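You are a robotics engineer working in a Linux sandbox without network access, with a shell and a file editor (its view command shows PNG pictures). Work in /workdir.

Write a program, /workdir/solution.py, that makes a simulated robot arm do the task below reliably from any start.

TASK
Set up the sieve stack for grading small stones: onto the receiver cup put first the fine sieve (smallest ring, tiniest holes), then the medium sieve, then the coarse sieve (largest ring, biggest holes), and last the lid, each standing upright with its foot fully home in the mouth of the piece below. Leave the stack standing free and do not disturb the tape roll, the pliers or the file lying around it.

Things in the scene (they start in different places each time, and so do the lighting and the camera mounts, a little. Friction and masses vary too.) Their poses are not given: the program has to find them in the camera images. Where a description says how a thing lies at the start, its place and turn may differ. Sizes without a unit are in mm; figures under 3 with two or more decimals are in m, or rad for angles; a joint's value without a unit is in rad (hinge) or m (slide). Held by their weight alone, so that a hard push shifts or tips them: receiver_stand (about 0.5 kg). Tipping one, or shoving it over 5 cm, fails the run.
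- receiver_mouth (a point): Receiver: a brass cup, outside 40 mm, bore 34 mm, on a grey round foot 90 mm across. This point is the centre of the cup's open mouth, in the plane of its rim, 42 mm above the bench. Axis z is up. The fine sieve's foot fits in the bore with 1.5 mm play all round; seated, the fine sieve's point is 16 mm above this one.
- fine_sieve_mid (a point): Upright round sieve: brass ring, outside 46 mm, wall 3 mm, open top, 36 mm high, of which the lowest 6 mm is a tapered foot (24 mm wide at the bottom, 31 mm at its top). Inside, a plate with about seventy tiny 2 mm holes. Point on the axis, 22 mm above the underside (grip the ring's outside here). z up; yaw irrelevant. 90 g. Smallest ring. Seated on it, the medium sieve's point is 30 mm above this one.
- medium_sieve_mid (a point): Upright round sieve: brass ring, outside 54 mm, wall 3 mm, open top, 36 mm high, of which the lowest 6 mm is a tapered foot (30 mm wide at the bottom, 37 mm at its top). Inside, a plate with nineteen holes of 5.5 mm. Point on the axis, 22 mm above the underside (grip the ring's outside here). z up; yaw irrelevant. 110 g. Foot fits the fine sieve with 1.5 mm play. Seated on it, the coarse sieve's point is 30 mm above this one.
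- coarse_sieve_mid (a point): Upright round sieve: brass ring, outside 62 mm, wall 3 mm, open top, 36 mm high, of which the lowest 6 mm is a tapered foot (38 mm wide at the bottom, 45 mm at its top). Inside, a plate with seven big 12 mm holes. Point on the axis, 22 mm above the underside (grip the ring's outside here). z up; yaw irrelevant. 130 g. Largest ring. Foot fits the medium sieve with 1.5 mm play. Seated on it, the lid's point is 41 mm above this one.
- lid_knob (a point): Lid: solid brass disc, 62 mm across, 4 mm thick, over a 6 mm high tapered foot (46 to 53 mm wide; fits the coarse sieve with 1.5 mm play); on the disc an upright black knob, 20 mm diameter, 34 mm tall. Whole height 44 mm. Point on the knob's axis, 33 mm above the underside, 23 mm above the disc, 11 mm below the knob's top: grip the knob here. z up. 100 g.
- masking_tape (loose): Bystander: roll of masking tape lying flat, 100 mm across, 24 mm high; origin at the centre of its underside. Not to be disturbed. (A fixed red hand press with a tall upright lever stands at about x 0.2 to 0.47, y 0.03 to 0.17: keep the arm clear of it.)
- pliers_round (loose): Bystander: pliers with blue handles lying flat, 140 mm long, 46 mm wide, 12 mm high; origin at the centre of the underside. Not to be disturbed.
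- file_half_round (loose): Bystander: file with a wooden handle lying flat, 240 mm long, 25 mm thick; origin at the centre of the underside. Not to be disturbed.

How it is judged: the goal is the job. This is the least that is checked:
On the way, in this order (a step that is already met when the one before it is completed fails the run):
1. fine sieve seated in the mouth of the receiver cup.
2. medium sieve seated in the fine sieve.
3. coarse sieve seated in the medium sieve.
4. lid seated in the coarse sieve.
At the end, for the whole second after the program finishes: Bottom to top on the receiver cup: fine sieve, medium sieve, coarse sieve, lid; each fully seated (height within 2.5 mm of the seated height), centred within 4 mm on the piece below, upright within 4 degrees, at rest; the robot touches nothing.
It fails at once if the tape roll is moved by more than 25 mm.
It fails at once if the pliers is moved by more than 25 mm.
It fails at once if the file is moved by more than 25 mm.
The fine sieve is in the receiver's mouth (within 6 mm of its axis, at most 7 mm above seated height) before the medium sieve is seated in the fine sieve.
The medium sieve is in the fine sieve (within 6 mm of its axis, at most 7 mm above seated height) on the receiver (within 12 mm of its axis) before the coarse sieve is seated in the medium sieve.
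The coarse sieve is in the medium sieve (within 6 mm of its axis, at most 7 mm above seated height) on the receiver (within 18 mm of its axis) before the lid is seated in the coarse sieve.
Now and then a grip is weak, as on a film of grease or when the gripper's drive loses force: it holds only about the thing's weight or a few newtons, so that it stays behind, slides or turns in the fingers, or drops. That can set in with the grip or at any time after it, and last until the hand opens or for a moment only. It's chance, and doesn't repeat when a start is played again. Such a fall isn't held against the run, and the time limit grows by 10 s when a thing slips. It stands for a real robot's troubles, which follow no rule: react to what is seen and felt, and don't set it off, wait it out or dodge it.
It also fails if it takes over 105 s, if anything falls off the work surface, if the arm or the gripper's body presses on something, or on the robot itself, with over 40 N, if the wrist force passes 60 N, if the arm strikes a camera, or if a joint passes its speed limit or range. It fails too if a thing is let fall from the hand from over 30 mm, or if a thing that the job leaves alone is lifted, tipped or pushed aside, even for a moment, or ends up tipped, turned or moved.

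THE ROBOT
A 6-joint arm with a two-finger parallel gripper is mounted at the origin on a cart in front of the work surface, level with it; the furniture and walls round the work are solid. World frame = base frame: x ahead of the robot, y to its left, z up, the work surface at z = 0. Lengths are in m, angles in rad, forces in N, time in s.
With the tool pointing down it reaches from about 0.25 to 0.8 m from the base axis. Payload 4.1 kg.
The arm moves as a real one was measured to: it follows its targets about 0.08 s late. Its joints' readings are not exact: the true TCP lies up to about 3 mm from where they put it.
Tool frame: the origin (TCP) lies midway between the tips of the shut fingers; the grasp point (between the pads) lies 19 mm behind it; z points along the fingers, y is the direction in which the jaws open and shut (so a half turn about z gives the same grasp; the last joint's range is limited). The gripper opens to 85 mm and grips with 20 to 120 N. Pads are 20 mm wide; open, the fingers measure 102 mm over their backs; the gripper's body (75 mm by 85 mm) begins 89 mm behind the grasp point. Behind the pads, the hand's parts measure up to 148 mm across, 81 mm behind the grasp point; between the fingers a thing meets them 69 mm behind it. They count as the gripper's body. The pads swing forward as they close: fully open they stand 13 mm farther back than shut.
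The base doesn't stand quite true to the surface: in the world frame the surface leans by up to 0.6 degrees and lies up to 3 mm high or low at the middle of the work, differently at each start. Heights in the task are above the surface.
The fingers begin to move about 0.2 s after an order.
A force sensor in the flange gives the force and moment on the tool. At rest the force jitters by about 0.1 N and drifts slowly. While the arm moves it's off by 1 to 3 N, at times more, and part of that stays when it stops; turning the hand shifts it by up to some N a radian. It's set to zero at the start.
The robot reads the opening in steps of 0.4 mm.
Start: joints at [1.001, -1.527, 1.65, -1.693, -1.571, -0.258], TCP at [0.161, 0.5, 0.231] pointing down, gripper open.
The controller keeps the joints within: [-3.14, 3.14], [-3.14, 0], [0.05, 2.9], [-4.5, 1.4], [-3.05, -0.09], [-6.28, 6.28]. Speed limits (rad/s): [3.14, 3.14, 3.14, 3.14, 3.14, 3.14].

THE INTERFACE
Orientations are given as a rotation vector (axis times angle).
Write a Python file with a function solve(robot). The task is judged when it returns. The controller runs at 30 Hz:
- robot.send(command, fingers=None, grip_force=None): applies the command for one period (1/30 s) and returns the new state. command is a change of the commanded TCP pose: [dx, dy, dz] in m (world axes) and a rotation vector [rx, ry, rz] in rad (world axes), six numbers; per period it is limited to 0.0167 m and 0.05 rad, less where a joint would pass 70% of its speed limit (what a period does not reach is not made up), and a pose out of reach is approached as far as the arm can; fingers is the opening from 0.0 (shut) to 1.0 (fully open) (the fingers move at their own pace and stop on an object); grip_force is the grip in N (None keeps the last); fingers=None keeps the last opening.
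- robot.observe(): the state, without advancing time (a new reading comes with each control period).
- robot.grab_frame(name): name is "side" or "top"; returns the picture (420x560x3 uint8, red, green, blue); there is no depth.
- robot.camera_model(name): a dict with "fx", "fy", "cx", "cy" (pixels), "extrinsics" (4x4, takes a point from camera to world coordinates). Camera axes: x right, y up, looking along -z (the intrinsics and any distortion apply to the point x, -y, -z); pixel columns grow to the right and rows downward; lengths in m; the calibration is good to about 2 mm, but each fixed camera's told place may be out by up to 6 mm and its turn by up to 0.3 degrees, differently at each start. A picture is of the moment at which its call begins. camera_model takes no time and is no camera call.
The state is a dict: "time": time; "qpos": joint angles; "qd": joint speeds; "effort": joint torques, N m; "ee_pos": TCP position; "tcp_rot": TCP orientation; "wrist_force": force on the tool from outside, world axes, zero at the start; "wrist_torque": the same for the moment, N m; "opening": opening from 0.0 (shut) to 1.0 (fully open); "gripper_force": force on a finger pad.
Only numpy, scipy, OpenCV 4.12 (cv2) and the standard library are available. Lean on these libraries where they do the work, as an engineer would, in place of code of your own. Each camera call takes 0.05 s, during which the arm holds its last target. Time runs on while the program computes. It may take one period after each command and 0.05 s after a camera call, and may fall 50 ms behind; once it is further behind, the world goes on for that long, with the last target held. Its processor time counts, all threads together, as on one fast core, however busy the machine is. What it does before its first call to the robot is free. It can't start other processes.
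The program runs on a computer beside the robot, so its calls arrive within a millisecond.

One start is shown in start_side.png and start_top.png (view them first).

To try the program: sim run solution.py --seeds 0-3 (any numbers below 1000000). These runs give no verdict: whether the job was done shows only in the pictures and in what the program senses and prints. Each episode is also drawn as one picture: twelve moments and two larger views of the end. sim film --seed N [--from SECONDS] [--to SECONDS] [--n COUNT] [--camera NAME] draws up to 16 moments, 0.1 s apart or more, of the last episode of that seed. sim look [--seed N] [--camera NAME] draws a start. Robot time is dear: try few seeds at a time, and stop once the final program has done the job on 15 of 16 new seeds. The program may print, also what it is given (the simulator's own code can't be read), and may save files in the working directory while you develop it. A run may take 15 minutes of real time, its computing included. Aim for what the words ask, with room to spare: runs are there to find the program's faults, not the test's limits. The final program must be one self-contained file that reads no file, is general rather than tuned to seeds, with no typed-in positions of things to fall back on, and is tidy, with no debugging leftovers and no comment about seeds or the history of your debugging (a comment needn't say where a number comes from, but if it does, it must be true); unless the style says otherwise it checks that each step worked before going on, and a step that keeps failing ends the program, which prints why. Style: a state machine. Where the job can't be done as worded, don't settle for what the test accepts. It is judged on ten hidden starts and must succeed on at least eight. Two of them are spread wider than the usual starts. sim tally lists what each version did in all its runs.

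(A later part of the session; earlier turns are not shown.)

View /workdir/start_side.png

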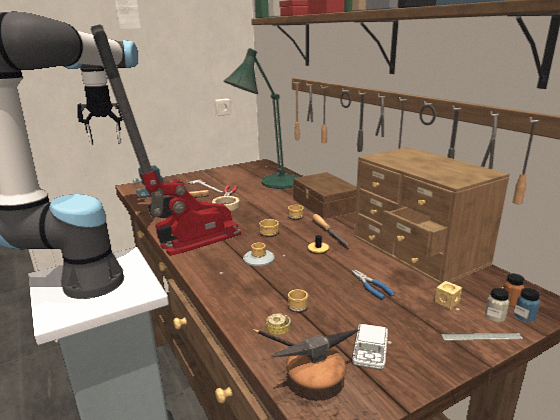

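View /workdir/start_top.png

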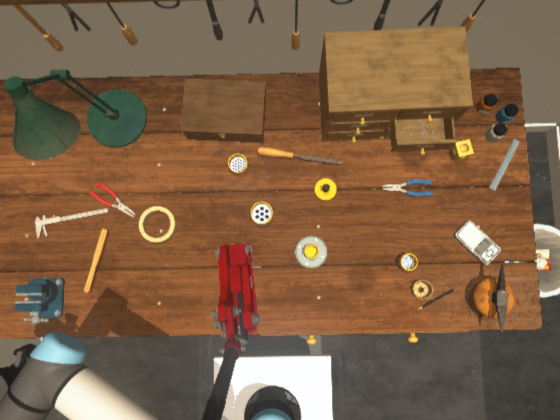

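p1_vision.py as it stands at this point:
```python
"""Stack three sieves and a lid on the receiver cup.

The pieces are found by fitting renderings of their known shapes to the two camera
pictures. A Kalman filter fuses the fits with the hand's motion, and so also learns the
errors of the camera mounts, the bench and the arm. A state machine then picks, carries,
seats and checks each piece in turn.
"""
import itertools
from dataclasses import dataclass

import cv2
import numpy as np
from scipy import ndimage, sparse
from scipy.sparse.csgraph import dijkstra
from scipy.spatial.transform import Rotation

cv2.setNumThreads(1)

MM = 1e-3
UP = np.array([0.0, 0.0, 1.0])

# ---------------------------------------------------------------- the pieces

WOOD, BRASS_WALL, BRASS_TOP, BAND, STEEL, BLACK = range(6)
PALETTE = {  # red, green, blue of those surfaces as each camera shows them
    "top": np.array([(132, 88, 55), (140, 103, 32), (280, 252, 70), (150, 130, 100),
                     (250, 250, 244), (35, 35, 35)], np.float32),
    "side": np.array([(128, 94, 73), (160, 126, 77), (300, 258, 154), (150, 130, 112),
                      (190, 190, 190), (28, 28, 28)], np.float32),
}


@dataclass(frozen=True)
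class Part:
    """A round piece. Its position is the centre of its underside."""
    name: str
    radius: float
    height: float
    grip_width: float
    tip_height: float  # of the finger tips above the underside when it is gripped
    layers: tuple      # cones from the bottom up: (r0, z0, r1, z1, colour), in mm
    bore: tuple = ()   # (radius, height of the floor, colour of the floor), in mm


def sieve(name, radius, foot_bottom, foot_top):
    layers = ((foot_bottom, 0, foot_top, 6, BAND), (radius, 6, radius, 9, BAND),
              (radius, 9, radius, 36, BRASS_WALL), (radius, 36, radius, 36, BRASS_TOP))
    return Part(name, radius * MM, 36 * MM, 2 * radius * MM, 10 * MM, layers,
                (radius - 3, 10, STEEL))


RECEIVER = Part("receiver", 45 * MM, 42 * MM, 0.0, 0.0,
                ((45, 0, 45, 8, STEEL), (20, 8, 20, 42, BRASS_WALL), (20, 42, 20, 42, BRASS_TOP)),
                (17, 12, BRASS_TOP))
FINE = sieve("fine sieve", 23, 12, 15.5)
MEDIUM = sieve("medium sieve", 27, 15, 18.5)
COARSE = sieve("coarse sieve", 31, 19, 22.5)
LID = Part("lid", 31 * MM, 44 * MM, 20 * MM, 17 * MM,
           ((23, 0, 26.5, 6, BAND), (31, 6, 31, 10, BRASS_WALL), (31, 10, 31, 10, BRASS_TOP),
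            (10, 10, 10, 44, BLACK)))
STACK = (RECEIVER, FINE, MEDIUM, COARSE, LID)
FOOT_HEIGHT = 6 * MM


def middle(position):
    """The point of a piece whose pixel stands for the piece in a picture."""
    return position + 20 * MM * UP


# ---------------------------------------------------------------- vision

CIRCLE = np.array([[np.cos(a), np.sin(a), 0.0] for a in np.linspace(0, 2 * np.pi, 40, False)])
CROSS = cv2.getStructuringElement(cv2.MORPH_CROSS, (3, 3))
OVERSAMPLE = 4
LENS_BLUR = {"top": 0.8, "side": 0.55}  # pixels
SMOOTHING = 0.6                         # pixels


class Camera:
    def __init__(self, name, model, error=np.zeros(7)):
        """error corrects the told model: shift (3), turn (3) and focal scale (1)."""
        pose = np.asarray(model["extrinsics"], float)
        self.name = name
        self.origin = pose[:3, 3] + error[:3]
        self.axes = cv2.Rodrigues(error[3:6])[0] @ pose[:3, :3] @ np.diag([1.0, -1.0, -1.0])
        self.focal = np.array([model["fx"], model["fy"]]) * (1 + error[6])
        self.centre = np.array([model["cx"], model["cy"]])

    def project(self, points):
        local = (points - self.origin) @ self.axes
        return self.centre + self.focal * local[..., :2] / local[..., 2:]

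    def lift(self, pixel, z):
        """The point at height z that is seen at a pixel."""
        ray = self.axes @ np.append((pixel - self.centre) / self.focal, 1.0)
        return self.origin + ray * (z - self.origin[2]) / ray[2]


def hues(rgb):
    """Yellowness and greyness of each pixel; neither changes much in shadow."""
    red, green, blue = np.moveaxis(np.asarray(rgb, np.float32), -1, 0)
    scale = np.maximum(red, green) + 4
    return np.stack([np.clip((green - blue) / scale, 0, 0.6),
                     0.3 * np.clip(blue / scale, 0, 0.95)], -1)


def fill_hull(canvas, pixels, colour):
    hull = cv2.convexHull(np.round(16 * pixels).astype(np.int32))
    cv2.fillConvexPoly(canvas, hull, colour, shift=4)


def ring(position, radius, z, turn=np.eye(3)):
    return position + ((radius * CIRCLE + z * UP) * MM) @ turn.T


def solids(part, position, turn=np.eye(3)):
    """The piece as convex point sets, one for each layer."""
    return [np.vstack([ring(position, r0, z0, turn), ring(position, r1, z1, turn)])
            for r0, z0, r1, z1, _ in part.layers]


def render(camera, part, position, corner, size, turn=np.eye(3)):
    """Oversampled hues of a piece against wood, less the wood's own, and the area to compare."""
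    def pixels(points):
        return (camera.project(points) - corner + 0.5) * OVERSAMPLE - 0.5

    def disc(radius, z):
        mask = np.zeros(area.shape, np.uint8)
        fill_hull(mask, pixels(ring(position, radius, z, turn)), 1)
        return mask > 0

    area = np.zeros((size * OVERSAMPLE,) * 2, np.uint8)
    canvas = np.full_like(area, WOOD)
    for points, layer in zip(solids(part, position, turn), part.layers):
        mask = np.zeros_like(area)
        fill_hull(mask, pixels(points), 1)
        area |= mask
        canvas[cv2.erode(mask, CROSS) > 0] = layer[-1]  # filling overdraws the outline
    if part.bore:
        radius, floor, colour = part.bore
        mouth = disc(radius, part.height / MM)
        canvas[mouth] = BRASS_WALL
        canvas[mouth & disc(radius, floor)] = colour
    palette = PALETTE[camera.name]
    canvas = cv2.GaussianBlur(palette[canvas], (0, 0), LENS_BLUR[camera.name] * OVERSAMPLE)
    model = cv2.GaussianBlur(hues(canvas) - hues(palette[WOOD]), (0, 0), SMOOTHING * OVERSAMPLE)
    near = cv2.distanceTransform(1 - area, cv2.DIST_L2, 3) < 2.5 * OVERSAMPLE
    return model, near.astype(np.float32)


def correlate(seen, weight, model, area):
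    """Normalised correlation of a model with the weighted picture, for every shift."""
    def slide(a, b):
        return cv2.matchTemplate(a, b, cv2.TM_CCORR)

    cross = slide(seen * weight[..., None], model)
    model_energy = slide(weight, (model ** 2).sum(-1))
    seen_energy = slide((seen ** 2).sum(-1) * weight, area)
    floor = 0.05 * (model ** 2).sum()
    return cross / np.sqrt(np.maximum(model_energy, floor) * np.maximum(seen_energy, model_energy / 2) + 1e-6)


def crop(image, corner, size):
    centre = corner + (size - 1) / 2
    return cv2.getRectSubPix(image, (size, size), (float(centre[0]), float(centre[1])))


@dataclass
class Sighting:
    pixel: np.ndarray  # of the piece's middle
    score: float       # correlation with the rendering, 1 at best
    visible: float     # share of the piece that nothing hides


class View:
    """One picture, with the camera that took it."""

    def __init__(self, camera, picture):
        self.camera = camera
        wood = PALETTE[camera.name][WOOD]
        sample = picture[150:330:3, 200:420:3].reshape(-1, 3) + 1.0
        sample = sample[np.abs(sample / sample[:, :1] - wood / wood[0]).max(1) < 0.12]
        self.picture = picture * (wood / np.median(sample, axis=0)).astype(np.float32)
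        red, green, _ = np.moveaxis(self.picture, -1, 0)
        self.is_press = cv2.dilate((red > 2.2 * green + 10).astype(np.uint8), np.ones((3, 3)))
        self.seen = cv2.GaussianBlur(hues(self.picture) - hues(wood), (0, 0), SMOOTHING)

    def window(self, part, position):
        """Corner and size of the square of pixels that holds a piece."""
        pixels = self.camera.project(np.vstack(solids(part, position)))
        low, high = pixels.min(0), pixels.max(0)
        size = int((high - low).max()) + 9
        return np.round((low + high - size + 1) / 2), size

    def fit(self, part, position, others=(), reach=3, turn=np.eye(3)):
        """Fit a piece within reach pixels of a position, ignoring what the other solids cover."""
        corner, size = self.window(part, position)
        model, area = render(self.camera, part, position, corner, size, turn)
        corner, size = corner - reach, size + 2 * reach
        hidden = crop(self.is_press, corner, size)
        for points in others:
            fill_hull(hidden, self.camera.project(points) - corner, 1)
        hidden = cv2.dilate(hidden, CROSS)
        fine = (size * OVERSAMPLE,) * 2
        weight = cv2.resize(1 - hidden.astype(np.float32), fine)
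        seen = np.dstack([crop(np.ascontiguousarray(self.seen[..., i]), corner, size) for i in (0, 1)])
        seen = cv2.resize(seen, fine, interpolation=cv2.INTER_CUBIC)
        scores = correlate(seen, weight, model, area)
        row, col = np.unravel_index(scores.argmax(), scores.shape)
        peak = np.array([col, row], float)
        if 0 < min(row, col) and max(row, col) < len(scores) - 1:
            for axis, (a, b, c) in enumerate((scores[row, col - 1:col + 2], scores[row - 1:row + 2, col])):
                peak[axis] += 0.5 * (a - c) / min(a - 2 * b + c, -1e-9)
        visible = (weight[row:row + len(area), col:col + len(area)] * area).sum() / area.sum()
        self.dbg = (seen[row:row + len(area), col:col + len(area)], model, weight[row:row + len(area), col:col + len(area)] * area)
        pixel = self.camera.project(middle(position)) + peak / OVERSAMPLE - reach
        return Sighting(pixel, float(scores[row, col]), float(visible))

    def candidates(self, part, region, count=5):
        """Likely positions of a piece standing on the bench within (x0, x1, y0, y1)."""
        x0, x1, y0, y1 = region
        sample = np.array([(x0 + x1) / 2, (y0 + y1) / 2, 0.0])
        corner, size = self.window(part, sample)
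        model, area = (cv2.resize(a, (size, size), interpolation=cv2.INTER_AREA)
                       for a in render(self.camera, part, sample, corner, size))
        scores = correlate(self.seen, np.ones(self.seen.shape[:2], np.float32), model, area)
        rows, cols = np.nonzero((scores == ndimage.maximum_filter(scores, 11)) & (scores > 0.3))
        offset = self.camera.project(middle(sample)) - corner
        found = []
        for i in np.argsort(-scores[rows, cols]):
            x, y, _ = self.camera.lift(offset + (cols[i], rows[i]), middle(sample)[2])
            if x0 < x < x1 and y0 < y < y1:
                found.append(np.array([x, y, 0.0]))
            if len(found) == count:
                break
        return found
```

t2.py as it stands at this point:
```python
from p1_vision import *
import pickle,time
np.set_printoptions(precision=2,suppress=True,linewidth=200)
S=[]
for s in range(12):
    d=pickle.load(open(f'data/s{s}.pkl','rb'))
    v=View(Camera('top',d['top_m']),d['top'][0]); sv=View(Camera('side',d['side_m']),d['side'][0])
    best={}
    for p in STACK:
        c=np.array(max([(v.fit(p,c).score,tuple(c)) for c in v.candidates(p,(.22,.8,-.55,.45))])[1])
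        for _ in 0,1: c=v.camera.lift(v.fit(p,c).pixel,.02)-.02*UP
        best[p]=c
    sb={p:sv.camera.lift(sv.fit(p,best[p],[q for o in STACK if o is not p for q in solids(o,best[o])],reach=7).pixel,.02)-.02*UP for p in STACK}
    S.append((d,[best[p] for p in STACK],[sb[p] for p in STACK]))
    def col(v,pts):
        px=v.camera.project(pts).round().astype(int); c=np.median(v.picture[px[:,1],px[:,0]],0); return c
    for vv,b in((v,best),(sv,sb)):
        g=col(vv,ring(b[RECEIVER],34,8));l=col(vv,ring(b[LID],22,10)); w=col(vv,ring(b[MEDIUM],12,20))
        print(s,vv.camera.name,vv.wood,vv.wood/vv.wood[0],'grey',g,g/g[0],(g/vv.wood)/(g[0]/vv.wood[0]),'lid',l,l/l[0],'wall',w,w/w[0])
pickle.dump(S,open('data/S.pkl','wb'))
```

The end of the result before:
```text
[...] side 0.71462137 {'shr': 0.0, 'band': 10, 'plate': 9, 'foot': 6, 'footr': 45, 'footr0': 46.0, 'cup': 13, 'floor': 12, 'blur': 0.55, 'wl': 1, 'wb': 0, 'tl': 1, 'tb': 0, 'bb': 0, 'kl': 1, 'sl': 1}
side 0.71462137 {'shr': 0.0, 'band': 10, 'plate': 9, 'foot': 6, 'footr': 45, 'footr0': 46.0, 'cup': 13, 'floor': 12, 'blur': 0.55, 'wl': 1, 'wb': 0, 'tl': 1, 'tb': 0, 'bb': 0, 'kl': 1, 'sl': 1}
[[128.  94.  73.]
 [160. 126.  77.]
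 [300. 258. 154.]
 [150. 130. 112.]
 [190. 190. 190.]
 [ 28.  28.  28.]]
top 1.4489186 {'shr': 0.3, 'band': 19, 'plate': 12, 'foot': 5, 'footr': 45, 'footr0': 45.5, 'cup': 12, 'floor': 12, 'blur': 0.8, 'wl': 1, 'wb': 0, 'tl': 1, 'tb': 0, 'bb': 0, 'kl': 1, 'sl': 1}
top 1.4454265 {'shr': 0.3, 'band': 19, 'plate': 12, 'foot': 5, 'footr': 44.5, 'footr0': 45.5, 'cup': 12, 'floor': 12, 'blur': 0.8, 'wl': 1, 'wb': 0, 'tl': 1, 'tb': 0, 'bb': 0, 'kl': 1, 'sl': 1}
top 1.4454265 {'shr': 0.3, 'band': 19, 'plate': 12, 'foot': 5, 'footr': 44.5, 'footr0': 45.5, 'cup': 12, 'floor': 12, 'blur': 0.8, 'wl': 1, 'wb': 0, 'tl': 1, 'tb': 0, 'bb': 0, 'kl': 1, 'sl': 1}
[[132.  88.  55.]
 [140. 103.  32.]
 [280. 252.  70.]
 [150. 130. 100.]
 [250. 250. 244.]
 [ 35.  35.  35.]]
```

```bash
cd /workdir; python3 - <<'E'
s=open('p1_vision.py').read()
s=s.replace("(radius, 6, radius, 9, BAND)","(radius, 6, radius, 10, BAND)").replace("(radius, 9, radius, 36","(radius, 10, radius, 36")
s=s.replace("((45, 0, 45, 8, STEEL), (20, 8, 20, 42, BRASS_WALL), (20, 42, 20, 42, BRASS_TOP)),","((45, 0, 45, 6, STEEL), (20, 6, 20, 12, STEEL),\n                 (20, 12, 20, 42, BRASS_WALL), (20, 42, 20, 42, BRASS_TOP)),")
open('p1_vision.py','w').write(s)
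E
cat > p2_est.py <<'E'


# ---------------------------------------------------------------- estimation

BENCH_CENTRE = np.array([0.55, -0.1])
PIXEL_NOISE = 0.25


class Estimate:
    """Kalman filter over the pieces' positions and the errors of cameras, bench and arm."""
    CAMERA = {"top": slice(0, 7), "side": slice(7, 14)}
    BENCH = slice(14, 17)  # height and two slopes
    ARM = slice(17, 23)    # how the arm's position error changes across the bench
    PART = {part: slice(23 + 3 * i, 26 + 3 * i) for i, part in enumerate(STACK)}

    def __init__(self, models):
        self.models = models
        camera = [3 * MM] * 3 + [0.0025] * 3 + [0.003]
        spread = camera * 2 + [2.5 * MM, 0.005, 0.005] + [0.002] * 6 + [1.0] * 3 * len(STACK)
        self.x = np.zeros(len(spread))
        self.cov = np.diag(np.square(spread))

    def camera(self, name, x=None):
        x = self.x if x is None else x
        return Camera(name, self.models[name], x[self.CAMERA[name]])

    def position(self, part):
        return self.x[self.PART[part]].copy()

    def bench(self, point, x=None):
        """Height of the bench under a point."""
        x = self.x if x is None else x
        return x[self.BENCH] @ np.append(1.0, point[:2] - BENCH_CENTRE)

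    def arm_error(self, point, x=None):
        """True less reported position of the hand near a point."""
        x = self.x if x is None else x
        return x[self.ARM].reshape(3, 2) @ (point[:2] - BENCH_CENTRE)

    def _linearise(self, function):
        value = np.atleast_1d(function(self.x))
        steps = 1e-6 * np.eye(len(self.x))
        return value, np.array([function(self.x + step) - value for step in steps]).T / 1e-6

    def _observe(self, residual, sigma):
        """Take in that residual(x) is zero to within sigma."""
        value, slope = self._linearise(residual)
        noise = np.diag(np.square(sigma * np.ones(len(value))))
        gain = self.cov @ slope.T @ np.linalg.inv(slope @ self.cov @ slope.T + noise)
        self.x = self.x - gain @ value
        keep = np.eye(len(self.x)) - gain @ slope
        self.cov = keep @ self.cov @ keep.T + gain @ noise @ gain.T

    def _move(self, part, function, sigma):
        """Replace a piece's position by function(x), give or take sigma."""
        block = self.PART[part]
        change = np.eye(len(self.x))
        self.x[block], change[block] = self._linearise(function)
        self.cov = change @ self.cov @ change.T
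        self.cov[block, block] += np.diag(np.square(sigma * np.ones(3)))

    def reset(self, part, guess):
        self._move(part, lambda x: guess, 20 * MM)

    def loosen(self, part, sigma):
        self._move(part, lambda x: x[self.PART[part]], sigma)

    def see(self, part, name, sighting):
        self._observe(
            lambda x: self.camera(name, x).project(middle(x[self.PART[part]])) - sighting.pixel,
            PIXEL_NOISE / sighting.visible ** 2)

    def stands_on_bench(self, part):
        block = self.PART[part]
        self._observe(lambda x: x[block][2] - self.bench(x[block], x), 0.2 * MM)

    def seat(self, part, x=None):
        """Where a piece belongs on the piece below it."""
        x = self.x if x is None else x
        below = STACK[STACK.index(part) - 1]
        normal = np.append(-x[self.BENCH][1:], 1.0)
        return x[self.PART[below]] + (below.height - FOOT_HEIGHT) * normal

    def is_seated(self, part):
        self._observe(lambda x: x[self.PART[part]] - self.seat(part, x), np.array([1, 1, 0.2]) * MM)

    def centred_by_jaws(self, part, tcp, jaw_axis):
        """Closing jaws push the piece onto their middle plane."""
        def pushed(x):
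            position = x[self.PART[part]]
            return position - jaw_axis * ((position - tcp - self.arm_error(tcp, x)) @ jaw_axis)
        self._move(part, pushed, 0.3 * MM)

    def carried(self, part, start, end, turn):
        """The hand went from start to end and turned by a matrix, holding the piece."""
        def moved(x):
            offset = x[self.PART[part]] - start - self.arm_error(start, x)
            return end + self.arm_error(end, x) + turn @ offset
        self._move(part, moved, 0.1 * MM + 0.001 * np.linalg.norm(end - start))
E
cat p1_vision.py p2_est.py > tmpmod.py; cat > t4.py <<'E'
from tmpmod import *
import pickle,time
np.set_printoptions(precision=2,suppress=True,linewidth=200)
S=pickle.load(open('data/S.pkl','rb'));A=[];X=[]
for s,(d,bt,bs) in enumerate(S):
    e=Estimate({c:d[c+'_m'] for c in('top','side')});obs={}
    for i,p in enumerate(STACK):
        e.reset(p,bt[i]);e.stands_on_bench(p)
        for c,b in(('top',bt),('side',bs)):
            v=View(Camera(c,d[c+'_m']),d[c][0]);f=v.fit(p,b[i],[x for j in range(5) if j!=i for x in solids(STACK[j],b[j])]);obs[p,c]=f;e.see(p,c,f)
    r=np.array([[*(obs[p,'side'].pixel-e.camera('side').project(middle(e.position(p)))),*(obs[p,'top'].pixel-e.camera('top').project(middle(e.position(p))))] for p in STACK]);A.append(r);X.append(e.x[:17])
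    print(s,r[:,:2].ravel(),np.array([obs[p,'side'].score for p in STACK]),np.array([obs[p,'top'].score for p in STACK]))
print(np.mean(A,0),'\n',np.std(A,0));print(np.mean(X,0)*1e3,'\n',np.std(X,0)*1e3)
E
python3 t4.py
```

```text
0 [-0.05 -0.25 -0.04  0.08 -0.08  0.09  0.08 -0.    0.03 -0.03] [0.99 0.98 0.99 0.98 0.99] [0.99 0.98 0.98 0.98 1.  ]
1 [-0.08 -0.23  0.07  0.19  0.01 -0.2   0.03  0.11  0.01  0.17] [0.98 0.97 0.96 0.96 0.98] [0.98 0.96 0.97 0.97 0.99]
2 [ 0.05 -0.15 -0.04 -0.09 -0.13  0.03  0.05  0.14 -0.06  0.09] [0.99 0.98 0.97 0.97 0.98] [0.99 0.98 0.97 0.98 0.99]
3 [ 0.05 -0.68 -0.16  0.64 -0.19  0.11  0.1   0.04  0.14  0.13] [0.98 0.9  0.95 0.98 0.98] [0.99 0.98 0.97 0.96 0.99]
4 [ 0.08 -0.3  -0.26  0.12  0.11  0.06 -0.01 -0.    0.1   0.17] [0.99 0.98 0.98 0.98 0.97] [1.   0.98 0.97 0.97 1.  ]
5 [ 0.05 -0.15  0.05  0.23 -0.07 -0.02 -0.13 -0.19  0.07  0.1 ] [0.99 0.98 0.98 0.98 0.96] [0.99 0.97 0.97 0.96 0.99]
6 [-0.05 -0.17  0.02 -0.08  0.06 -0.   -0.05  0.11  0.03  0.1 ] [0.99 0.98 0.99 0.98 0.98] [0.99 0.98 0.97 0.97 0.99]
7 [-0.08 -0.33 -0.01 -0.02 -0.01  0.03 -0.09  0.19  0.15  0.11] [0.98 0.98 0.98 0.97 0.89] [0.99 0.98 0.98 0.98 0.99]
8 [-0.01 -0.28  0.02  0.05 -0.09  0.03  0.06  0.15  0.04  0.09] [0.99 0.98 0.98 0.98 0.97] [0.99 0.95 0.96 0.95 1.  ]
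9 [ 0.01 -0.26  0.01  0.08  0.02  0.07  0.02  0.09 -0.14  0.05] [0.99 0.99 0.97 0.98 0.96] [1.   0.97 0.97 0.97 1.  ]
10 [ 0.01 -0.01 -0.08 -0.06 -0.01  0.15  0.05  0.01  0.   -0.12] [0.99 0.98 0.98 0.98 0.88] [0.99 0.98 0.99 0.98 0.99]
11 [ 0.07 -0.1   0.02 -0.08  0.03 -0.   -5.26  0.98  0.06  0.13] [0.99 0.98 0.97 0.85 0.96] [0.99 0.97 0.97 0.98 0.99]
[[ 0.   -0.24  0.09  0.05]
 [-0.03  0.09 -0.01 -0.03]
 [-0.03  0.03  0.   -0.03]
 [-0.43  0.14 -0.03 -0.02]
 [ 0.03  0.08 -0.05  0.02]] 
 [[0.06 0.16 0.05 0.05]
 [0.09 0.2  0.06 0.06]
 [0.08 0.08 0.05 0.07]
 [1.46 0.27 0.06 0.06]
 [0.08 0.08 0.05 0.05]]
[ 0.01 -0.03  0.06 -0.08 -0.02  0.43 -0.08  0.02  0.03 -0.05 -0.34 -0.4  -0.44  0.1  -0.   -1.72  1.52] 
 [1.09 0.83 0.55 0.89 1.1  1.04 0.69 1.38 1.06 1.25 1.39 0.93 1.41 0.68 0.73 3.35 3.26]
```

```bash
cd /workdir; python3 - <<'E'
s=open('p1_vision.py').read()
s=s.replace("import itertools\nfrom dataclasses import dataclass\n","from dataclasses import dataclass\nfrom enum import Enum, auto\n")
s=s.replace("from scipy.spatial.transform import Rotation\n","from scipy.spatial.transform import Rotation\n")
s=s.replace("size, turn=np.eye(3)):\n    \"\"\"Over","size, behind=(), turn=np.eye(3)):\n    \"\"\"Over")
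s=s.replace("""    for points, layer in zip(solids(part, position, turn)""","""    for points in behind:
        fill_hull(canvas, pixels(points), STEEL)
    for points, layer in zip(solids(part, position, turn)""")
s=s.replace("others=(), reach=3, turn","others=(), behind=(), reach=3, turn").replace("corner, size, turn)","corner, size, behind, turn)")
s=s.replace("((45, 0, 45, 6, STEEL), (20, 6, 20, 12, STEEL)","((45, 0, 45, 7, STEEL), (20, 7, 20, 12, STEEL)")
open('p1_vision.py','w').write(s)
E
cat > p3_map.py <<'E'


# ---------------------------------------------------------------- free space

CELL = 5 * MM
GRID = np.stack(np.meshgrid(np.arange(0.1, 0.85, CELL), np.arange(-0.65, 0.6, CELL), indexing="ij"), -1)
SEARCH_REGION = (0.22, 0.76, -0.56, 0.45)
FURNITURE = (  # fixed things to keep away from: x0, x1, y0, y1, height
    (0.10, 0.47, 0.03, 0.17, 0.60),    # press
    (0.73, 0.90, -0.50, -0.14, 0.27),  # chest of drawers
    (0.68, 0.90, -0.49, -0.31, 0.17),  # its open drawer
    (0.74, 0.90, 0.00, 0.24, 0.11),    # wooden box
    (0.52, 0.90, 0.40, 0.60, 0.60),    # lamp
    (0.10, 0.45, -0.65, -0.55, 0.15),  # anvil
)
CLUTTER_HEIGHT = 30 * MM
HAND_RADIUS = 50 * MM  # holds the fingers and any piece between them


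def cells(points):
    index = np.round((np.asarray(points)[..., :2] - GRID[0, 0]) / CELL).astype(int)
    index = np.clip(index, 0, np.array(GRID.shape[:2]) - 1)
    return index[..., 0], index[..., 1]


def distance_to(mask):
    return cv2.distanceTransform((~mask).astype(np.uint8), cv2.DIST_L2, 5) * CELL


def jaw_axes(yaw):
    """Directions across the pads and along the jaws' travel."""
    return np.array([np.sin(yaw), -np.cos(yaw), 0.0]), np.array([np.cos(yaw), np.sin(yaw), 0.0])


def arm_outline(tcp):
    """Points along the hand, wrist and forearm of the arm for tool-down positions (n, 3)."""
    upper, fore, shoulder, offset, wrist_link, tool = 0.425, 0.392, 0.163, 0.133, 0.1, 0.308
    radius = np.hypot(tcp[:, 0], tcp[:, 1])
    pan = np.arctan2(tcp[:, 1], tcp[:, 0]) - np.arcsin(offset / radius)
    out = np.stack([np.cos(pan), np.sin(pan), 0 * pan], -1)
    left = np.cross(UP, out)
    reach, rise = np.sqrt(radius ** 2 - offset ** 2) - wrist_link, tcp[:, 2] + tool - shoulder
    span = np.hypot(reach, rise)
    lift = np.arctan2(rise, reach) + np.arccos(np.clip((upper ** 2 + span ** 2 - fore ** 2) / (2 * upper * span), -1, 1))
    elbow = shoulder * UP + upper * (np.cos(lift)[:, None] * out + np.sin(lift)[:, None] * UP)
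    wrist = tcp + tool * UP - wrist_link * out
    joints = (tcp + 0.03 * UP, tcp + (tool + 0.03) * UP, wrist + 0.03 * left, wrist - offset * left,
              elbow, elbow + offset * left)
    return np.concatenate([np.linspace(a, b, 8, axis=1) for a, b in zip(joints, joints[1:])], 1)


class Space:
    """Heights of what stands on the bench, and routes and hand turns that clear it."""

    def __init__(self, view, estimate):
        self.estimate = estimate
        self.furniture = np.zeros(GRID.shape[:2], np.float32)
        for x0, x1, y0, y1, height in FURNITURE:
            inside = ((GRID >= (x0, y0)) & (GRID <= (x1, y1))).all(-1)
            self.furniture[inside] = np.maximum(self.furniture[inside], height)
        self.wall_distance = distance_to(self.furniture > 0)

        light = view.picture[..., 1]
        usual = cv2.medianBlur(np.clip(light, 0, 255).astype(np.uint8), 41)
        odd = ((np.linalg.norm(view.seen, axis=-1) > 0.09) | (light > 1.4 * usual)).astype(np.uint8)
        _, labels, stats, _ = cv2.connectedComponentsWithStats(odd)
        odd[stats[labels, cv2.CC_STAT_AREA] < 25] = 0  # grit and grain
        for part in STACK:
            mask = np.zeros_like(odd)
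            for points in solids(part, estimate.position(part)):
                fill_hull(mask, view.camera.project(points), 1)
            odd[cv2.dilate(mask, CROSS, iterations=2) > 0] = 0
        pixels = view.camera.project(np.dstack([GRID, np.full(GRID.shape[:2], 10 * MM)])).astype(np.float32)
        covered = cv2.remap(odd.astype(np.float32), pixels, None, cv2.INTER_LINEAR) > 0.1
        self.clutter = CLUTTER_HEIGHT * covered.astype(np.float32)

    def heights(self, without=None):
        """Height of the loose things in each cell, leaving one piece out."""
        heights = self.clutter.copy()
        for part in STACK:
            if part is not without:
                position = self.estimate.position(part)
                distance = np.linalg.norm(GRID - position[:2], axis=-1)
                for _, _, radius, top, _ in part.layers:
                    inside = distance < radius * MM + CELL / 2
                    heights[inside] = np.maximum(heights[inside], position[2] + top * MM)
        return heights

    def best_yaw(self, part, tips, opening, preferred):
        """The jaw direction nearest the preferred one that leaves the hand room around a piece."""
        heights = np.maximum(self.heights(part), self.furniture)
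        hand = (  # half width across the pads and along the jaws, height above the tips
            (10 * MM, opening / 2 + 9 * MM, 0.0),
            (14 * MM, opening / 2 + 22 * MM, 55 * MM),
            (20 * MM, 74 * MM, 80 * MM))
        yaws = preferred + np.radians(np.arange(-90, 90, 5))
        merit = -3 * MM * np.abs(yaws - preferred)
        square = np.stack(np.meshgrid(np.linspace(-1, 1, 5), np.linspace(-1, 1, 21)), -1).reshape(-1, 2)
        for across, along, above in hand:
            free = distance_to(heights > tips[2] + above - 8 * MM)
            for i, yaw in enumerate(yaws):
                room = free[cells(tips + (square * (across, along)) @ np.array(jaw_axes(yaw)))]
                merit[i] += min(room.min(), 20 * MM) - 20 * MM * (room == 0).mean()
        return yaws[merit.argmax()]

    def route(self, start, goal, floor, margin, held=None):
        """Points from start to goal that pass round furniture and over loose things.

        The route stays floor above the bench and margin above things; with a piece in
        the hand it also prefers bare bench, where a fall does the least harm.
        """
        reach = round(HAND_RADIUS / CELL)
        heights = cv2.dilate(self.heights(held), cv2.getStructuringElement(cv2.MORPH_ELLIPSE, (2 * reach + 1,) * 2))
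        cost = 1 + 1000 * np.clip(0.11 - self.wall_distance, 0, None) ** 1.5
        cost += 1000 * (self.wall_distance < 40 * MM) + 100 * (np.linalg.norm(GRID, axis=-1) < 0.33)
        if held:
            cost += 3 * cv2.GaussianBlur((heights > 0).astype(np.float32), (0, 0), 2)
        cost = cost[::2, ::2]
        ids = np.arange(cost.size).reshape(cost.shape)
        edges = []
        for dx, dy in ((1, 0), (0, 1), (1, 1), (1, -1), (2, 1), (2, -1), (1, 2), (1, -2)):
            a = ids[2:-2, 2:-2].ravel()
            b = a + dx * cost.shape[1] + dy
            edges.append((a, b, (cost.flat[a] + cost.flat[b]) * np.hypot(dx, dy)))
        a, b, weight = (np.concatenate(column) for column in zip(*edges))
        source, node = (ids[tuple(i // 2 for i in cells(point))] for point in (goal, start))
        _, towards = dijkstra(sparse.csr_matrix((weight, (a, b)), (cost.size,) * 2), False, source, True)
        track = [start[:2]]
        while (node := towards[node]) >= 0 and node != source:
            track.append(GRID[::2, ::2].reshape(-1, 2)[node])
        track = resample(np.array(track + [goal[:2]]), CELL)
        padded = np.pad(track, ((16, 16), (0, 0)), "reflect", reflect_type="odd")
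        track = ndimage.gaussian_filter1d(padded, 4, axis=0)[16:-16]

        below = heights[cells(track)]
        needed = np.where(below > 0, below + margin, floor + self.estimate.bench(start))
        needed[[0, -1]] = np.maximum(needed[[0, -1]], (start[2], goal[2]))
        apart = CELL * np.abs(np.subtract.outer(*[np.arange(len(track))] * 2))
        slope = 0.6 if held is None else 1.5
        z = (needed - slope * np.maximum(apart - 2 * CELL, 0)).max(1)
        return np.vstack([start, np.column_stack([track, z]), goal])

    def bare_spot(self, part, near):
        """The nearest place where a piece can be put down and gripped again."""
        free = np.minimum(distance_to(self.heights(part) > 0), self.wall_distance - 40 * MM)
        radius = np.linalg.norm(GRID, axis=-1)
        cost = np.linalg.norm(GRID - near[:2], axis=-1) + 20 * np.clip(part.radius + 20 * MM - free, 0, None)
        cost += (radius < 0.36) | (radius > 0.74)
        return GRID.reshape(-1, 2)[cost.argmin()]

    def viewpoint(self, start, height, targets, onward):
        """Where to wait, on the way from start to onward, so that both cameras see the targets."""
        spots = GRID[::6, ::6][self.wall_distance[::6, ::6] > 0.11]
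        radius = np.linalg.norm(spots, axis=1)
        spots = spots[(radius > 0.36) & (radius < 0.72) & (spots[:, 0] > 0.25) & (np.abs(spots[:, 1]) < 0.5)]
        spots = np.column_stack([spots, np.full(len(spots), height)])
        arm = arm_outline(spots)
        cost = np.linalg.norm(spots - start, axis=1) + 0.7 * np.linalg.norm(spots - onward, axis=1)
        for name, target in ((name, target) for name in Estimate.CAMERA for target in targets):
            ray = self.estimate.camera(name).origin - target
            gap = np.linalg.norm(np.cross(arm - target, ray / np.linalg.norm(ray)), axis=-1).min(1)
            cost += 30 * np.clip(0.11 - gap, 0, None)
        return spots[cost.argmin()]


def arc_length(points):
    return np.append(0.0, np.cumsum(np.linalg.norm(np.diff(points, axis=0), axis=1)))


def along(points, lengths):
    return np.column_stack([np.interp(lengths, arc_length(points), column) for column in points.T])


def resample(points, step):
    total = arc_length(points)[-1]
    return along(points, np.linspace(0, total, int(total / step) + 2))


# ---------------------------------------------------------------- the arm

RATE = 30
STROKE = 85 * MM
GRIP_FORCE = 40.0
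TURN_SPEED = 1.1
ACCELERATION = 0.8


def pad_setback(opening):
    """How far behind the TCP the finger tips stand, as they swing on their links."""
    link, shut = 57 * MM, -0.103
    return link * (np.sqrt(1 - shut ** 2) - np.sqrt(1 - (shut + opening / 2 / link) ** 2))


class Arm:
    """Moves the hand, which always points down, and reports what it feels."""

    def __init__(self, robot):
        self.robot = robot
        self.state = robot.observe()
        self.target, self.target_yaw = self.position, self._measured_yaw(0.0)

    @property
    def position(self):
        return np.array(self.state["ee_pos"])

    @property
    def yaw(self):
        return self._measured_yaw(self.target_yaw)

    @property
    def opening(self):
        return self.state["opening"] * STROKE

    @property
    def force(self):
        return np.array(self.state["wrist_force"])

    def _measured_yaw(self, near):
        x, y, _ = Rotation.from_rotvec(self.state["tcp_rot"]).as_matrix()[:, 1]
        return near + (np.arctan2(y, x) - near + np.pi) % (2 * np.pi) - np.pi

    def step(self, position=None, yaw=None):
        position = self.target if position is None else position
        yaw = self.target_yaw if yaw is None else yaw
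        self.state = self.robot.send([*(position - self.target), 0.0, 0.0, yaw - self.target_yaw])
        self.target, self.target_yaw = position, yaw

    def wait(self, seconds):
        for _ in range(round(seconds * RATE)):
            self.step()

    def rest_force(self):
        forces = []
        for _ in range(4):
            self.step()
            forces.append(self.force)
        return np.mean(forces, axis=0)

    def nearest_turn(self, yaw):
        """The same jaw direction, reached with the least turn within the last joint's range."""
        options = yaw % np.pi + np.pi * np.arange(-2, 2)
        options = options[(options > -4.0) & (options < 3.0)]
        return options[np.abs(options - self.target_yaw).argmin()]

    def follow(self, points, speed, yaw=None, stop=None):
        """Move smoothly along points. Returns False if stop() ended the move early."""
        turn = 0.0 if yaw is None else self.nearest_turn(yaw) - self.target_yaw
        length = arc_length(points)[-1]
        cruise = max(length / speed, abs(turn) / TURN_SPEED, np.sqrt(length / ACCELERATION), 1 / RATE)
        ramp = np.hanning(max(round(1.5 * RATE * length / cruise / ACCELERATION), 5) + 2)
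        progress = np.cumsum(np.convolve(np.ones(int(np.ceil(cruise * RATE))), ramp))
        progress = np.pad(progress / progress[-1], 2, "edge")
        positions = ndimage.gaussian_filter1d(along(points, progress * length), 1.5, axis=0, mode="nearest")
        positions[-1] = points[-1]
        for position, angle in zip(positions, self.target_yaw + turn * progress):
            last = self.target
            self.step(position, angle)
            if stop and stop():
                self._brake(position - last)
                return False
        self.wait(0.13)
        return True

    def _brake(self, last_step):
        ticks = int(np.linalg.norm(last_step) / (2 * MM))
        for share in np.linspace(1, 0, ticks + 2)[1:-1]:
            self.step(self.target + share * last_step)
        self.wait(0.13)

    def move(self, goal, speed, stop=None):
        return self.follow(np.array([self.target, goal]), speed, stop=stop)

    def lower(self, z, speed, limit):
        """Descend to a height, or until something pushes back. Returns True on contact."""
        rest = self.rest_force()
        while self.target[2] > z + 1e-6:
            self.step(self.target - min(speed / RATE, self.target[2] - z) * UP)
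            if self.force[2] - rest[2] > limit:
                self.step(self.position)
                self.wait(0.13)
                return True
        self.wait(0.13)
        return self.force[2] - rest[2] > limit

    def order_fingers(self, opening):
        self.state = self.robot.send(np.zeros(6), fingers=min(opening / STROKE, 1.0), grip_force=GRIP_FORCE)

    def await_fingers(self):
        self.wait(0.3)
        seen = []
        while len(seen) < 4 or (np.ptp(seen[-4:]) > 0.5 * MM and len(seen) < 2 * RATE):
            self.step()
            seen.append(self.opening)

    def fingers(self):
        """The two fingers as boxes of corner points."""
        across, jaw = jaw_axes(self.yaw)
        tips = self.position + pad_setback(self.opening) * UP
        return [np.array([tips + a * across + side * (self.opening / 2 + b) * jaw + c * UP
                          for a in (-10 * MM, 10 * MM) for b in (0, 8 * MM) for c in (0, 80 * MM)])
                for side in (-1, 1)]
E
cat > p4_task.py <<'E'


# ---------------------------------------------------------------- the task

HOVER = 25 * MM        # of a piece's underside above the rim it goes into
CARRY_HEIGHT = 14 * MM  # of a piece's underside above bare bench
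MAX_TRIES = 5


class State(Enum):
    SURVEY = auto()
    PICK = auto()
    CARRY = auto()
    ALIGN = auto()
    SEAT = auto()
    SET_DOWN = auto()
    RELEASE = auto()
    INSPECT = auto()
    DONE = auto()


class Failure(Exception):
    """The job cannot go on."""


class Job:
    def __init__(self, robot):
        self.robot = robot
        self.arm = Arm(robot)
        self.estimate = Estimate({name: robot.camera_model(name) for name in Estimate.CAMERA})
        self.space = None
        self.level = 1  # index in STACK of the piece being worked on
        self.tries = dict.fromkeys(STACK, 0)
        self.held_at = None  # the hand's position and yaw when the held piece's estimate was last moved

    @property
    def part(self):
        return STACK[self.level]

    def run(self):
        state = State.SURVEY
        while state is not State.DONE:
            state = getattr(self, state.name.lower())()
        self.report("the stack is complete")

    def report(self, text):
        print(f"{self.arm.state['time']:5.1f} s  {text}")

    # ---- seeing

    def view(self, name):
        return View(self.estimate.camera(name), self.robot.grab_frame(name))

    def others(self, part):
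        return [points for other in STACK if other is not part
                for points in solids(other, self.estimate.position(other))]

    def find(self, top, part):
        """The best match for a piece standing upright on the bench, and its score."""
        best, score = None, 0.0
        for position in top.candidates(part, SEARCH_REGION):
            sighting = top.fit(part, position)
            if sighting.score * sighting.visible > score:
                best, score = top.camera.lift(sighting.pixel, middle(position)[2]) * (1, 1, 0), sighting.score
        return best, score

    def measure(self, view, part, reach, others, behind=()):
        """Fit a piece near its estimated position; None unless it shows clearly."""
        view.camera = self.estimate.camera(view.camera.name)
        position = self.estimate.position(part)
        sighting = view.fit(part, position, others, behind, reach)
        shift = sighting.pixel - view.camera.project(middle(position))
        DEBUG(self, view, part, sighting, shift)
        clear = sighting.score > 0.86 and sighting.visible > 0.45 and np.abs(shift).max() < reach - 0.2
        return sighting if clear else None

    def view_yaw(self, position):
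        """Direction in which the side camera looks at a position."""
        x, y, _ = position - self.estimate.camera("side").origin
        return np.arctan2(y, x)

    def track_held(self):
        """Move the held piece's estimate along with the hand."""
        (start, yaw), self.held_at = self.held_at, (self.arm.position, self.arm.yaw)
        turn = Rotation.from_rotvec((self.arm.yaw - yaw) * UP).as_matrix()
        self.estimate.carried(self.part, start, self.arm.position, turn)

    def look_at_held(self, reach):
        """Sight the piece between the fingers with the side camera."""
        self.track_held()
        view = self.view("side")
        position = self.estimate.position(self.part)
        towards = jaw_axes(self.view_yaw(position))[1]
        front, behind = [], []
        for finger in self.arm.fingers():
            offset = (finger.mean(0) - self.arm.position) * (1, 1, 0)
            in_front = offset @ towards < -0.15 * np.linalg.norm(offset)
            (front if in_front else behind).append(finger + self.estimate.arm_error(position))
        return self.measure(view, self.part, reach, self.others(self.part) + front, behind)

    def slide(self, sighting):
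        """How far below its expected place the held piece shows."""
        camera, point = self.estimate.camera("side"), middle(self.estimate.position(self.part))
        expected = camera.project(point)[1]
        return MM * (sighting.pixel[1] - expected) / (camera.project(point - MM * UP)[1] - expected)

    # ---- moving

    def holds(self):
        return abs(self.arm.opening - self.part.grip_width) < 3 * MM

    def hand_for(self, position):
        """The hand position that puts the held piece at a position."""
        here = self.arm.position
        return (here + position - self.estimate.position(self.part)
                + self.estimate.arm_error(here) - self.estimate.arm_error(position))

    def travel(self, goal, yaw=None):
        """Take the empty hand to a goal."""
        self.arm.follow(self.space.route(self.arm.target, goal, 70 * MM, 30 * MM), 0.35, yaw)

    def take_to(self, position, yaw=None):
        """Carry the held piece to a position. Returns False if it is lost or meets something."""
        self.track_held()
        start, rest = self.estimate.position(self.part), self.arm.force
        route = self.space.route(start, position, CARRY_HEIGHT, 20 * MM, self.part)
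        offset = (self.arm.target - start) * UP
        route = np.vstack([self.arm.target, route[1:] + offset])
        arrived = self.arm.follow(route, 0.22, yaw,
                                  lambda: not self.holds() or np.linalg.norm(self.arm.force - rest) > 15)
        self.track_held()
        return arrived

    # ---- states

    def survey(self):
        top, side = self.view("top"), self.view("side")
        for part in STACK:
            position, score = self.find(top, part)
            if score < 0.86:
                raise Failure(f"the {part.name} is not to be seen (best match {score:.2f})")
            self.estimate.reset(part, position)
            self.estimate.stands_on_bench(part)
            self.estimate.see(part, "top", top.fit(part, position))
        reach = 8
        for part in sorted(STACK, key=lambda part: self.estimate.position(part)[1]):
            if sighting := self.measure(side, part, reach, self.others(part)):
                self.estimate.see(part, "side", sighting)
                reach = 3
        top.camera = self.estimate.camera("top")
        self.space = Space(top, self.estimate)
        return State.PICK

    def pick(self):
        part, estimate, arm = self.part, self.estimate, self.arm
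        self.tries[part] += 1
        if self.tries[part] > MAX_TRIES:
            raise Failure(f"the {part.name} is still not seated after {MAX_TRIES} tries")
        position = estimate.position(part)
        doubt = np.sqrt(np.diag(estimate.cov)[Estimate.PART[part]][:2].max())
        opening = min(part.grip_width + 2 * (5 * MM + 3 * doubt), STROKE)
        tips = position + part.tip_height * UP
        yaw = self.space.best_yaw(part, tips, opening, self.view_yaw(position) + np.pi / 2)
        grip = tips - pad_setback(part.grip_width) * UP - estimate.arm_error(position)
        above = grip + (part.height - part.tip_height + 15 * MM) * UP

        arm.order_fingers(opening)
        self.travel(above, yaw)
        if arm.lower(grip[2], 0.04, 8.0):
            self.report(f"the fingers met something beside the {part.name}")
            arm.move(above, 0.1)
            return State.INSPECT
        arm.order_fingers(0.0)
        arm.await_fingers()
        self.held_at = (arm.position, arm.yaw)
        if not self.holds():
            self.report(f"the grip missed the {part.name}")
            return State.RELEASE
        estimate.centred_by_jaws(part, arm.position, jaw_axes(arm.yaw)[1])
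        if sighting := self.look_at_held(5):
            estimate.see(part, "side", sighting)
        self.report(f"gripped the {part.name}")
        return State.CARRY

    def carry(self):
        part, arm = self.part, self.arm
        arm.move(arm.target + CARRY_HEIGHT * UP, 0.08)
        sighting = self.look_at_held(7)
        if not self.holds() or (sighting and self.slide(sighting) > 4 * MM):
            self.report(f"the {part.name} slipped on lifting")
            return State.SET_DOWN
        seat = self.estimate.seat(part)
        yaw = self.space.best_yaw(part, seat + part.tip_height * UP, part.grip_width + 12 * MM, self.view_yaw(seat))
        if not self.take_to(seat + (FOOT_HEIGHT + HOVER) * UP, yaw):
            self.report(f"the {part.name} slipped or struck something on the way")
            return State.SET_DOWN
        return State.ALIGN

    def align(self):
        part, estimate = self.part, self.estimate
        sighting = self.look_at_held(8)
        if not self.holds():
            self.report(f"the {part.name} slipped above the stack")
            return State.SET_DOWN
        if sighting:
            slide = self.slide(sighting)
            if slide > 3 * MM:
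                self.report(f"the {part.name} has slid {slide / MM:.0f} mm in the fingers")
                return State.SET_DOWN
            estimate.see(part, "side", sighting)
        return State.SEAT

    def seat(self):
        part, arm = self.part, self.arm
        home = self.hand_for(self.estimate.seat(part))
        arm.move(np.append(home[:2], arm.target[2]), 0.05)
        arm.move(home + (FOOT_HEIGHT + 5 * MM) * UP, 0.06)
        touched = arm.lower(home[2] - 4 * MM, 0.008, 3.5)
        self.report(f"lowered the {part.name} to {(arm.position[2] - home[2]) / MM:+.1f} mm from its seat, {touched}")
        self.look_at_held(4)
        return State.RELEASE

    def set_down(self):
        """Put a badly held piece on bare bench, to be gripped afresh."""
        part, arm = self.part, self.arm
        if self.holds():
            self.track_held()
            position = self.estimate.position(part)
            spot = self.space.bare_spot(part, position)
            spot = np.append(spot, self.estimate.bench(spot))
            if position[2] - spot[2] > 2 * CARRY_HEIGHT:
                self.take_to(spot + 2 * CARRY_HEIGHT * UP)
            if self.holds():
                arm.lower(arm.position[2] - self.estimate.position(part)[2] + spot[2] - 1 * MM, 0.015, 3.5)
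                self.track_held()
        return State.RELEASE

    def release(self):
        part, arm = self.part, self.arm
        if arm.opening > part.grip_width / 2:
            arm.order_fingers(part.grip_width + 14 * MM)
            arm.await_fingers()
        arm.move(arm.target + (part.height - part.tip_height + 20 * MM) * UP, 0.1)
        return State.INSPECT

    def inspect(self):
        part, estimate, arm = self.part, self.estimate, self.arm
        seat, last_seen = estimate.seat(part), estimate.position(part)
        onward = estimate.position(STACK[min(self.level + 1, len(STACK) - 1)])
        self.travel(self.space.viewpoint(arm.target, seat[2] + 75 * MM, [middle(seat), middle(last_seen)], onward))
        top, side = self.view("top"), self.view("side")

        estimate.reset(part, seat)
        above = self.measure(top, part, 4, ())
        if above:
            estimate.see(part, "top", above)
            if sighting := self.measure(side, part, 5, self.others(part)):
                estimate.see(part, "side", sighting)
            error = estimate.position(part) - estimate.seat(part)
            self.report(f"{part.name} off its seat by {np.round(error / MM, 1)} mm")
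            if np.hypot(*error[:2]) < 3 * MM and abs(error[2]) < 2.5 * MM:
                estimate.is_seated(part)
                if part is LID:
                    return State.DONE
                self.level += 1
            return State.PICK
        position, score = self.find(top, part)
        if score < 0.86:
            raise Failure(f"the {part.name} is lost (best match {score:.2f})")
        estimate.reset(part, position)
        estimate.stands_on_bench(part)
        estimate.see(part, "top", top.fit(part, position))
        return State.PICK


def solve(robot):
    try:
        Job(robot).run()
    except Failure as failure:
        print(f"Stopped: {failure}.")
E
cat > p9_dev.py <<'E'


import pickle, os
np.set_printoptions(precision=2, suppress=True, linewidth=200)
REC = dict(log=[], frames=[], fits=[])
def DEBUG(job, view, part, s, shift):
    print("        fit", view.camera.name, part.name, shift, "%.2f %.2f" % (s.score, s.visible))
    REC["fits"].append((job.arm.state["time"], view.camera.name, part.name, s.pixel, view.dbg))
class Tap:
    def __init__(s, r): s.r = r
    def __getattr__(s, k): return getattr(s.r, k)
    def send(s, *a, **k):
        st = s.r.send(*a, **k); REC["log"].append(st); return st
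    def grab_frame(s, n):
        f = s.r.grab_frame(n); REC["frames"].append((n, s.r.observe(), f)); return f
def solve(robot):
    job = Job(Tap(robot))
    try:
        job.run()
    except Failure as failure:
        print(f"Stopped: {failure}.")
    finally:
        REC["models"] = job.estimate.models; REC["x"] = job.estimate.x
        REC["clutter"] = job.space.clutter if job.space else None
        tag = "%d" % (abs(job.estimate.models["top"]["extrinsics"][0, 3]) * 1e8 % 1e5)
        print("rec", tag, job.estimate.x[:23] * 1e3)
        pickle.dump(REC, open("/workdir/data/r%s.pkl" % tag, "wb"))
E
cat > mk.sh <<'E'
cat p1_vision.py p2_est.py p3_map.py p4_task.py p9_dev.py > dev.py
E
sh mk.sh; cat > t5.py <<'E'
from dev import *
import dev,time
dev.DEBUG=lambda *a:None
class F:
    def __init__(s,d):s.d=d
    def observe(s):return s.d['state']
    def camera_model(s,n):return s.d[n+'_m']
    def grab_frame(s,n):return s.d[n][0]
ims=[]
for k in range(12):
    j=Job(F(pickle.load(open(f'data/s{k}.pkl','rb'))));t=time.time();j.survey();t1=time.time()
    sp=j.space;e=j.estimate
    im=cv2.cvtColor(np.clip(np.maximum(sp.heights(),sp.furniture)*2500,0,255).astype(np.uint8),cv2.COLOR_GRAY2BGR);im=cv2.resize(im,None,fx=2,fy=2)
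    px=lambda p:np.round(((np.array(p)[...,:2]-GRID[0,0])/CELL*2+.5)[...,::-1]).astype(np.int32)
    cv2.polylines(im,[px(sp.route(j.arm.target,e.position(FINE),.07,.03))],False,(255,0,0))
    for p in STACK[1:]:
        r=sp.route(e.position(p),e.seat(p),.014,.02,p);cv2.polylines(im,[px(r)],False,(0,255,0))
        q=e.position(p);y=sp.best_yaw(p,q+p.tip_height*UP,p.grip_width+.02,j.view_yaw(q)+np.pi/2);a=jaw_axes(y)[1]*(p.grip_width/2+.019)
        cv2.polylines(im,[px([q-a,q+a])],False,(0,0,255),2)
    t2=time.time();v=sp.viewpoint(e.position(RECEIVER)+.1*UP,.11,[e.position(RECEIVER)+.05*UP]*2,e.position(MEDIUM));cv2.circle(im,tuple(px(v).tolist()),4,(0,255,255),-1)
    print(t1-t,t2-t1,time.time()-t2);ims.append(im[::-1,::-1])
cv2.imwrite('z1.png',np.vstack([np.hstack(ims[i*4:i*4+4]) for i in range(3)]))
E
python3 t5.py
```

View /workdir/z1.png

```text
0.42032361030578613 0.1024937629699707 0.002393960952758789
0.3875274658203125 0.10440325736999512 0.002035856246948242
0.38959646224975586 0.09391283988952637 0.0017414093017578125
0.3819096088409424 0.09864401817321777 0.0019521713256835938
0.3949112892150879 0.0992438793182373 0.002229928970336914
0.4005274772644043 0.09859299659729004 0.0020580291748046875
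0.38852524757385254 0.09576773643493652 0.001828908920288086
0.38498806953430176 0.09616518020629883 0.0017626285552978516
0.3778364658355713 0.0942997932434082 0.0018315315246582031
0.3790097236633301 0.09711527824401855 0.0018553733825683594
0.37395310401916504 0.09322118759155273 0.0019023418426513672
0.3612544536590576 0.10403037071228027 0.0022420883178710938
```

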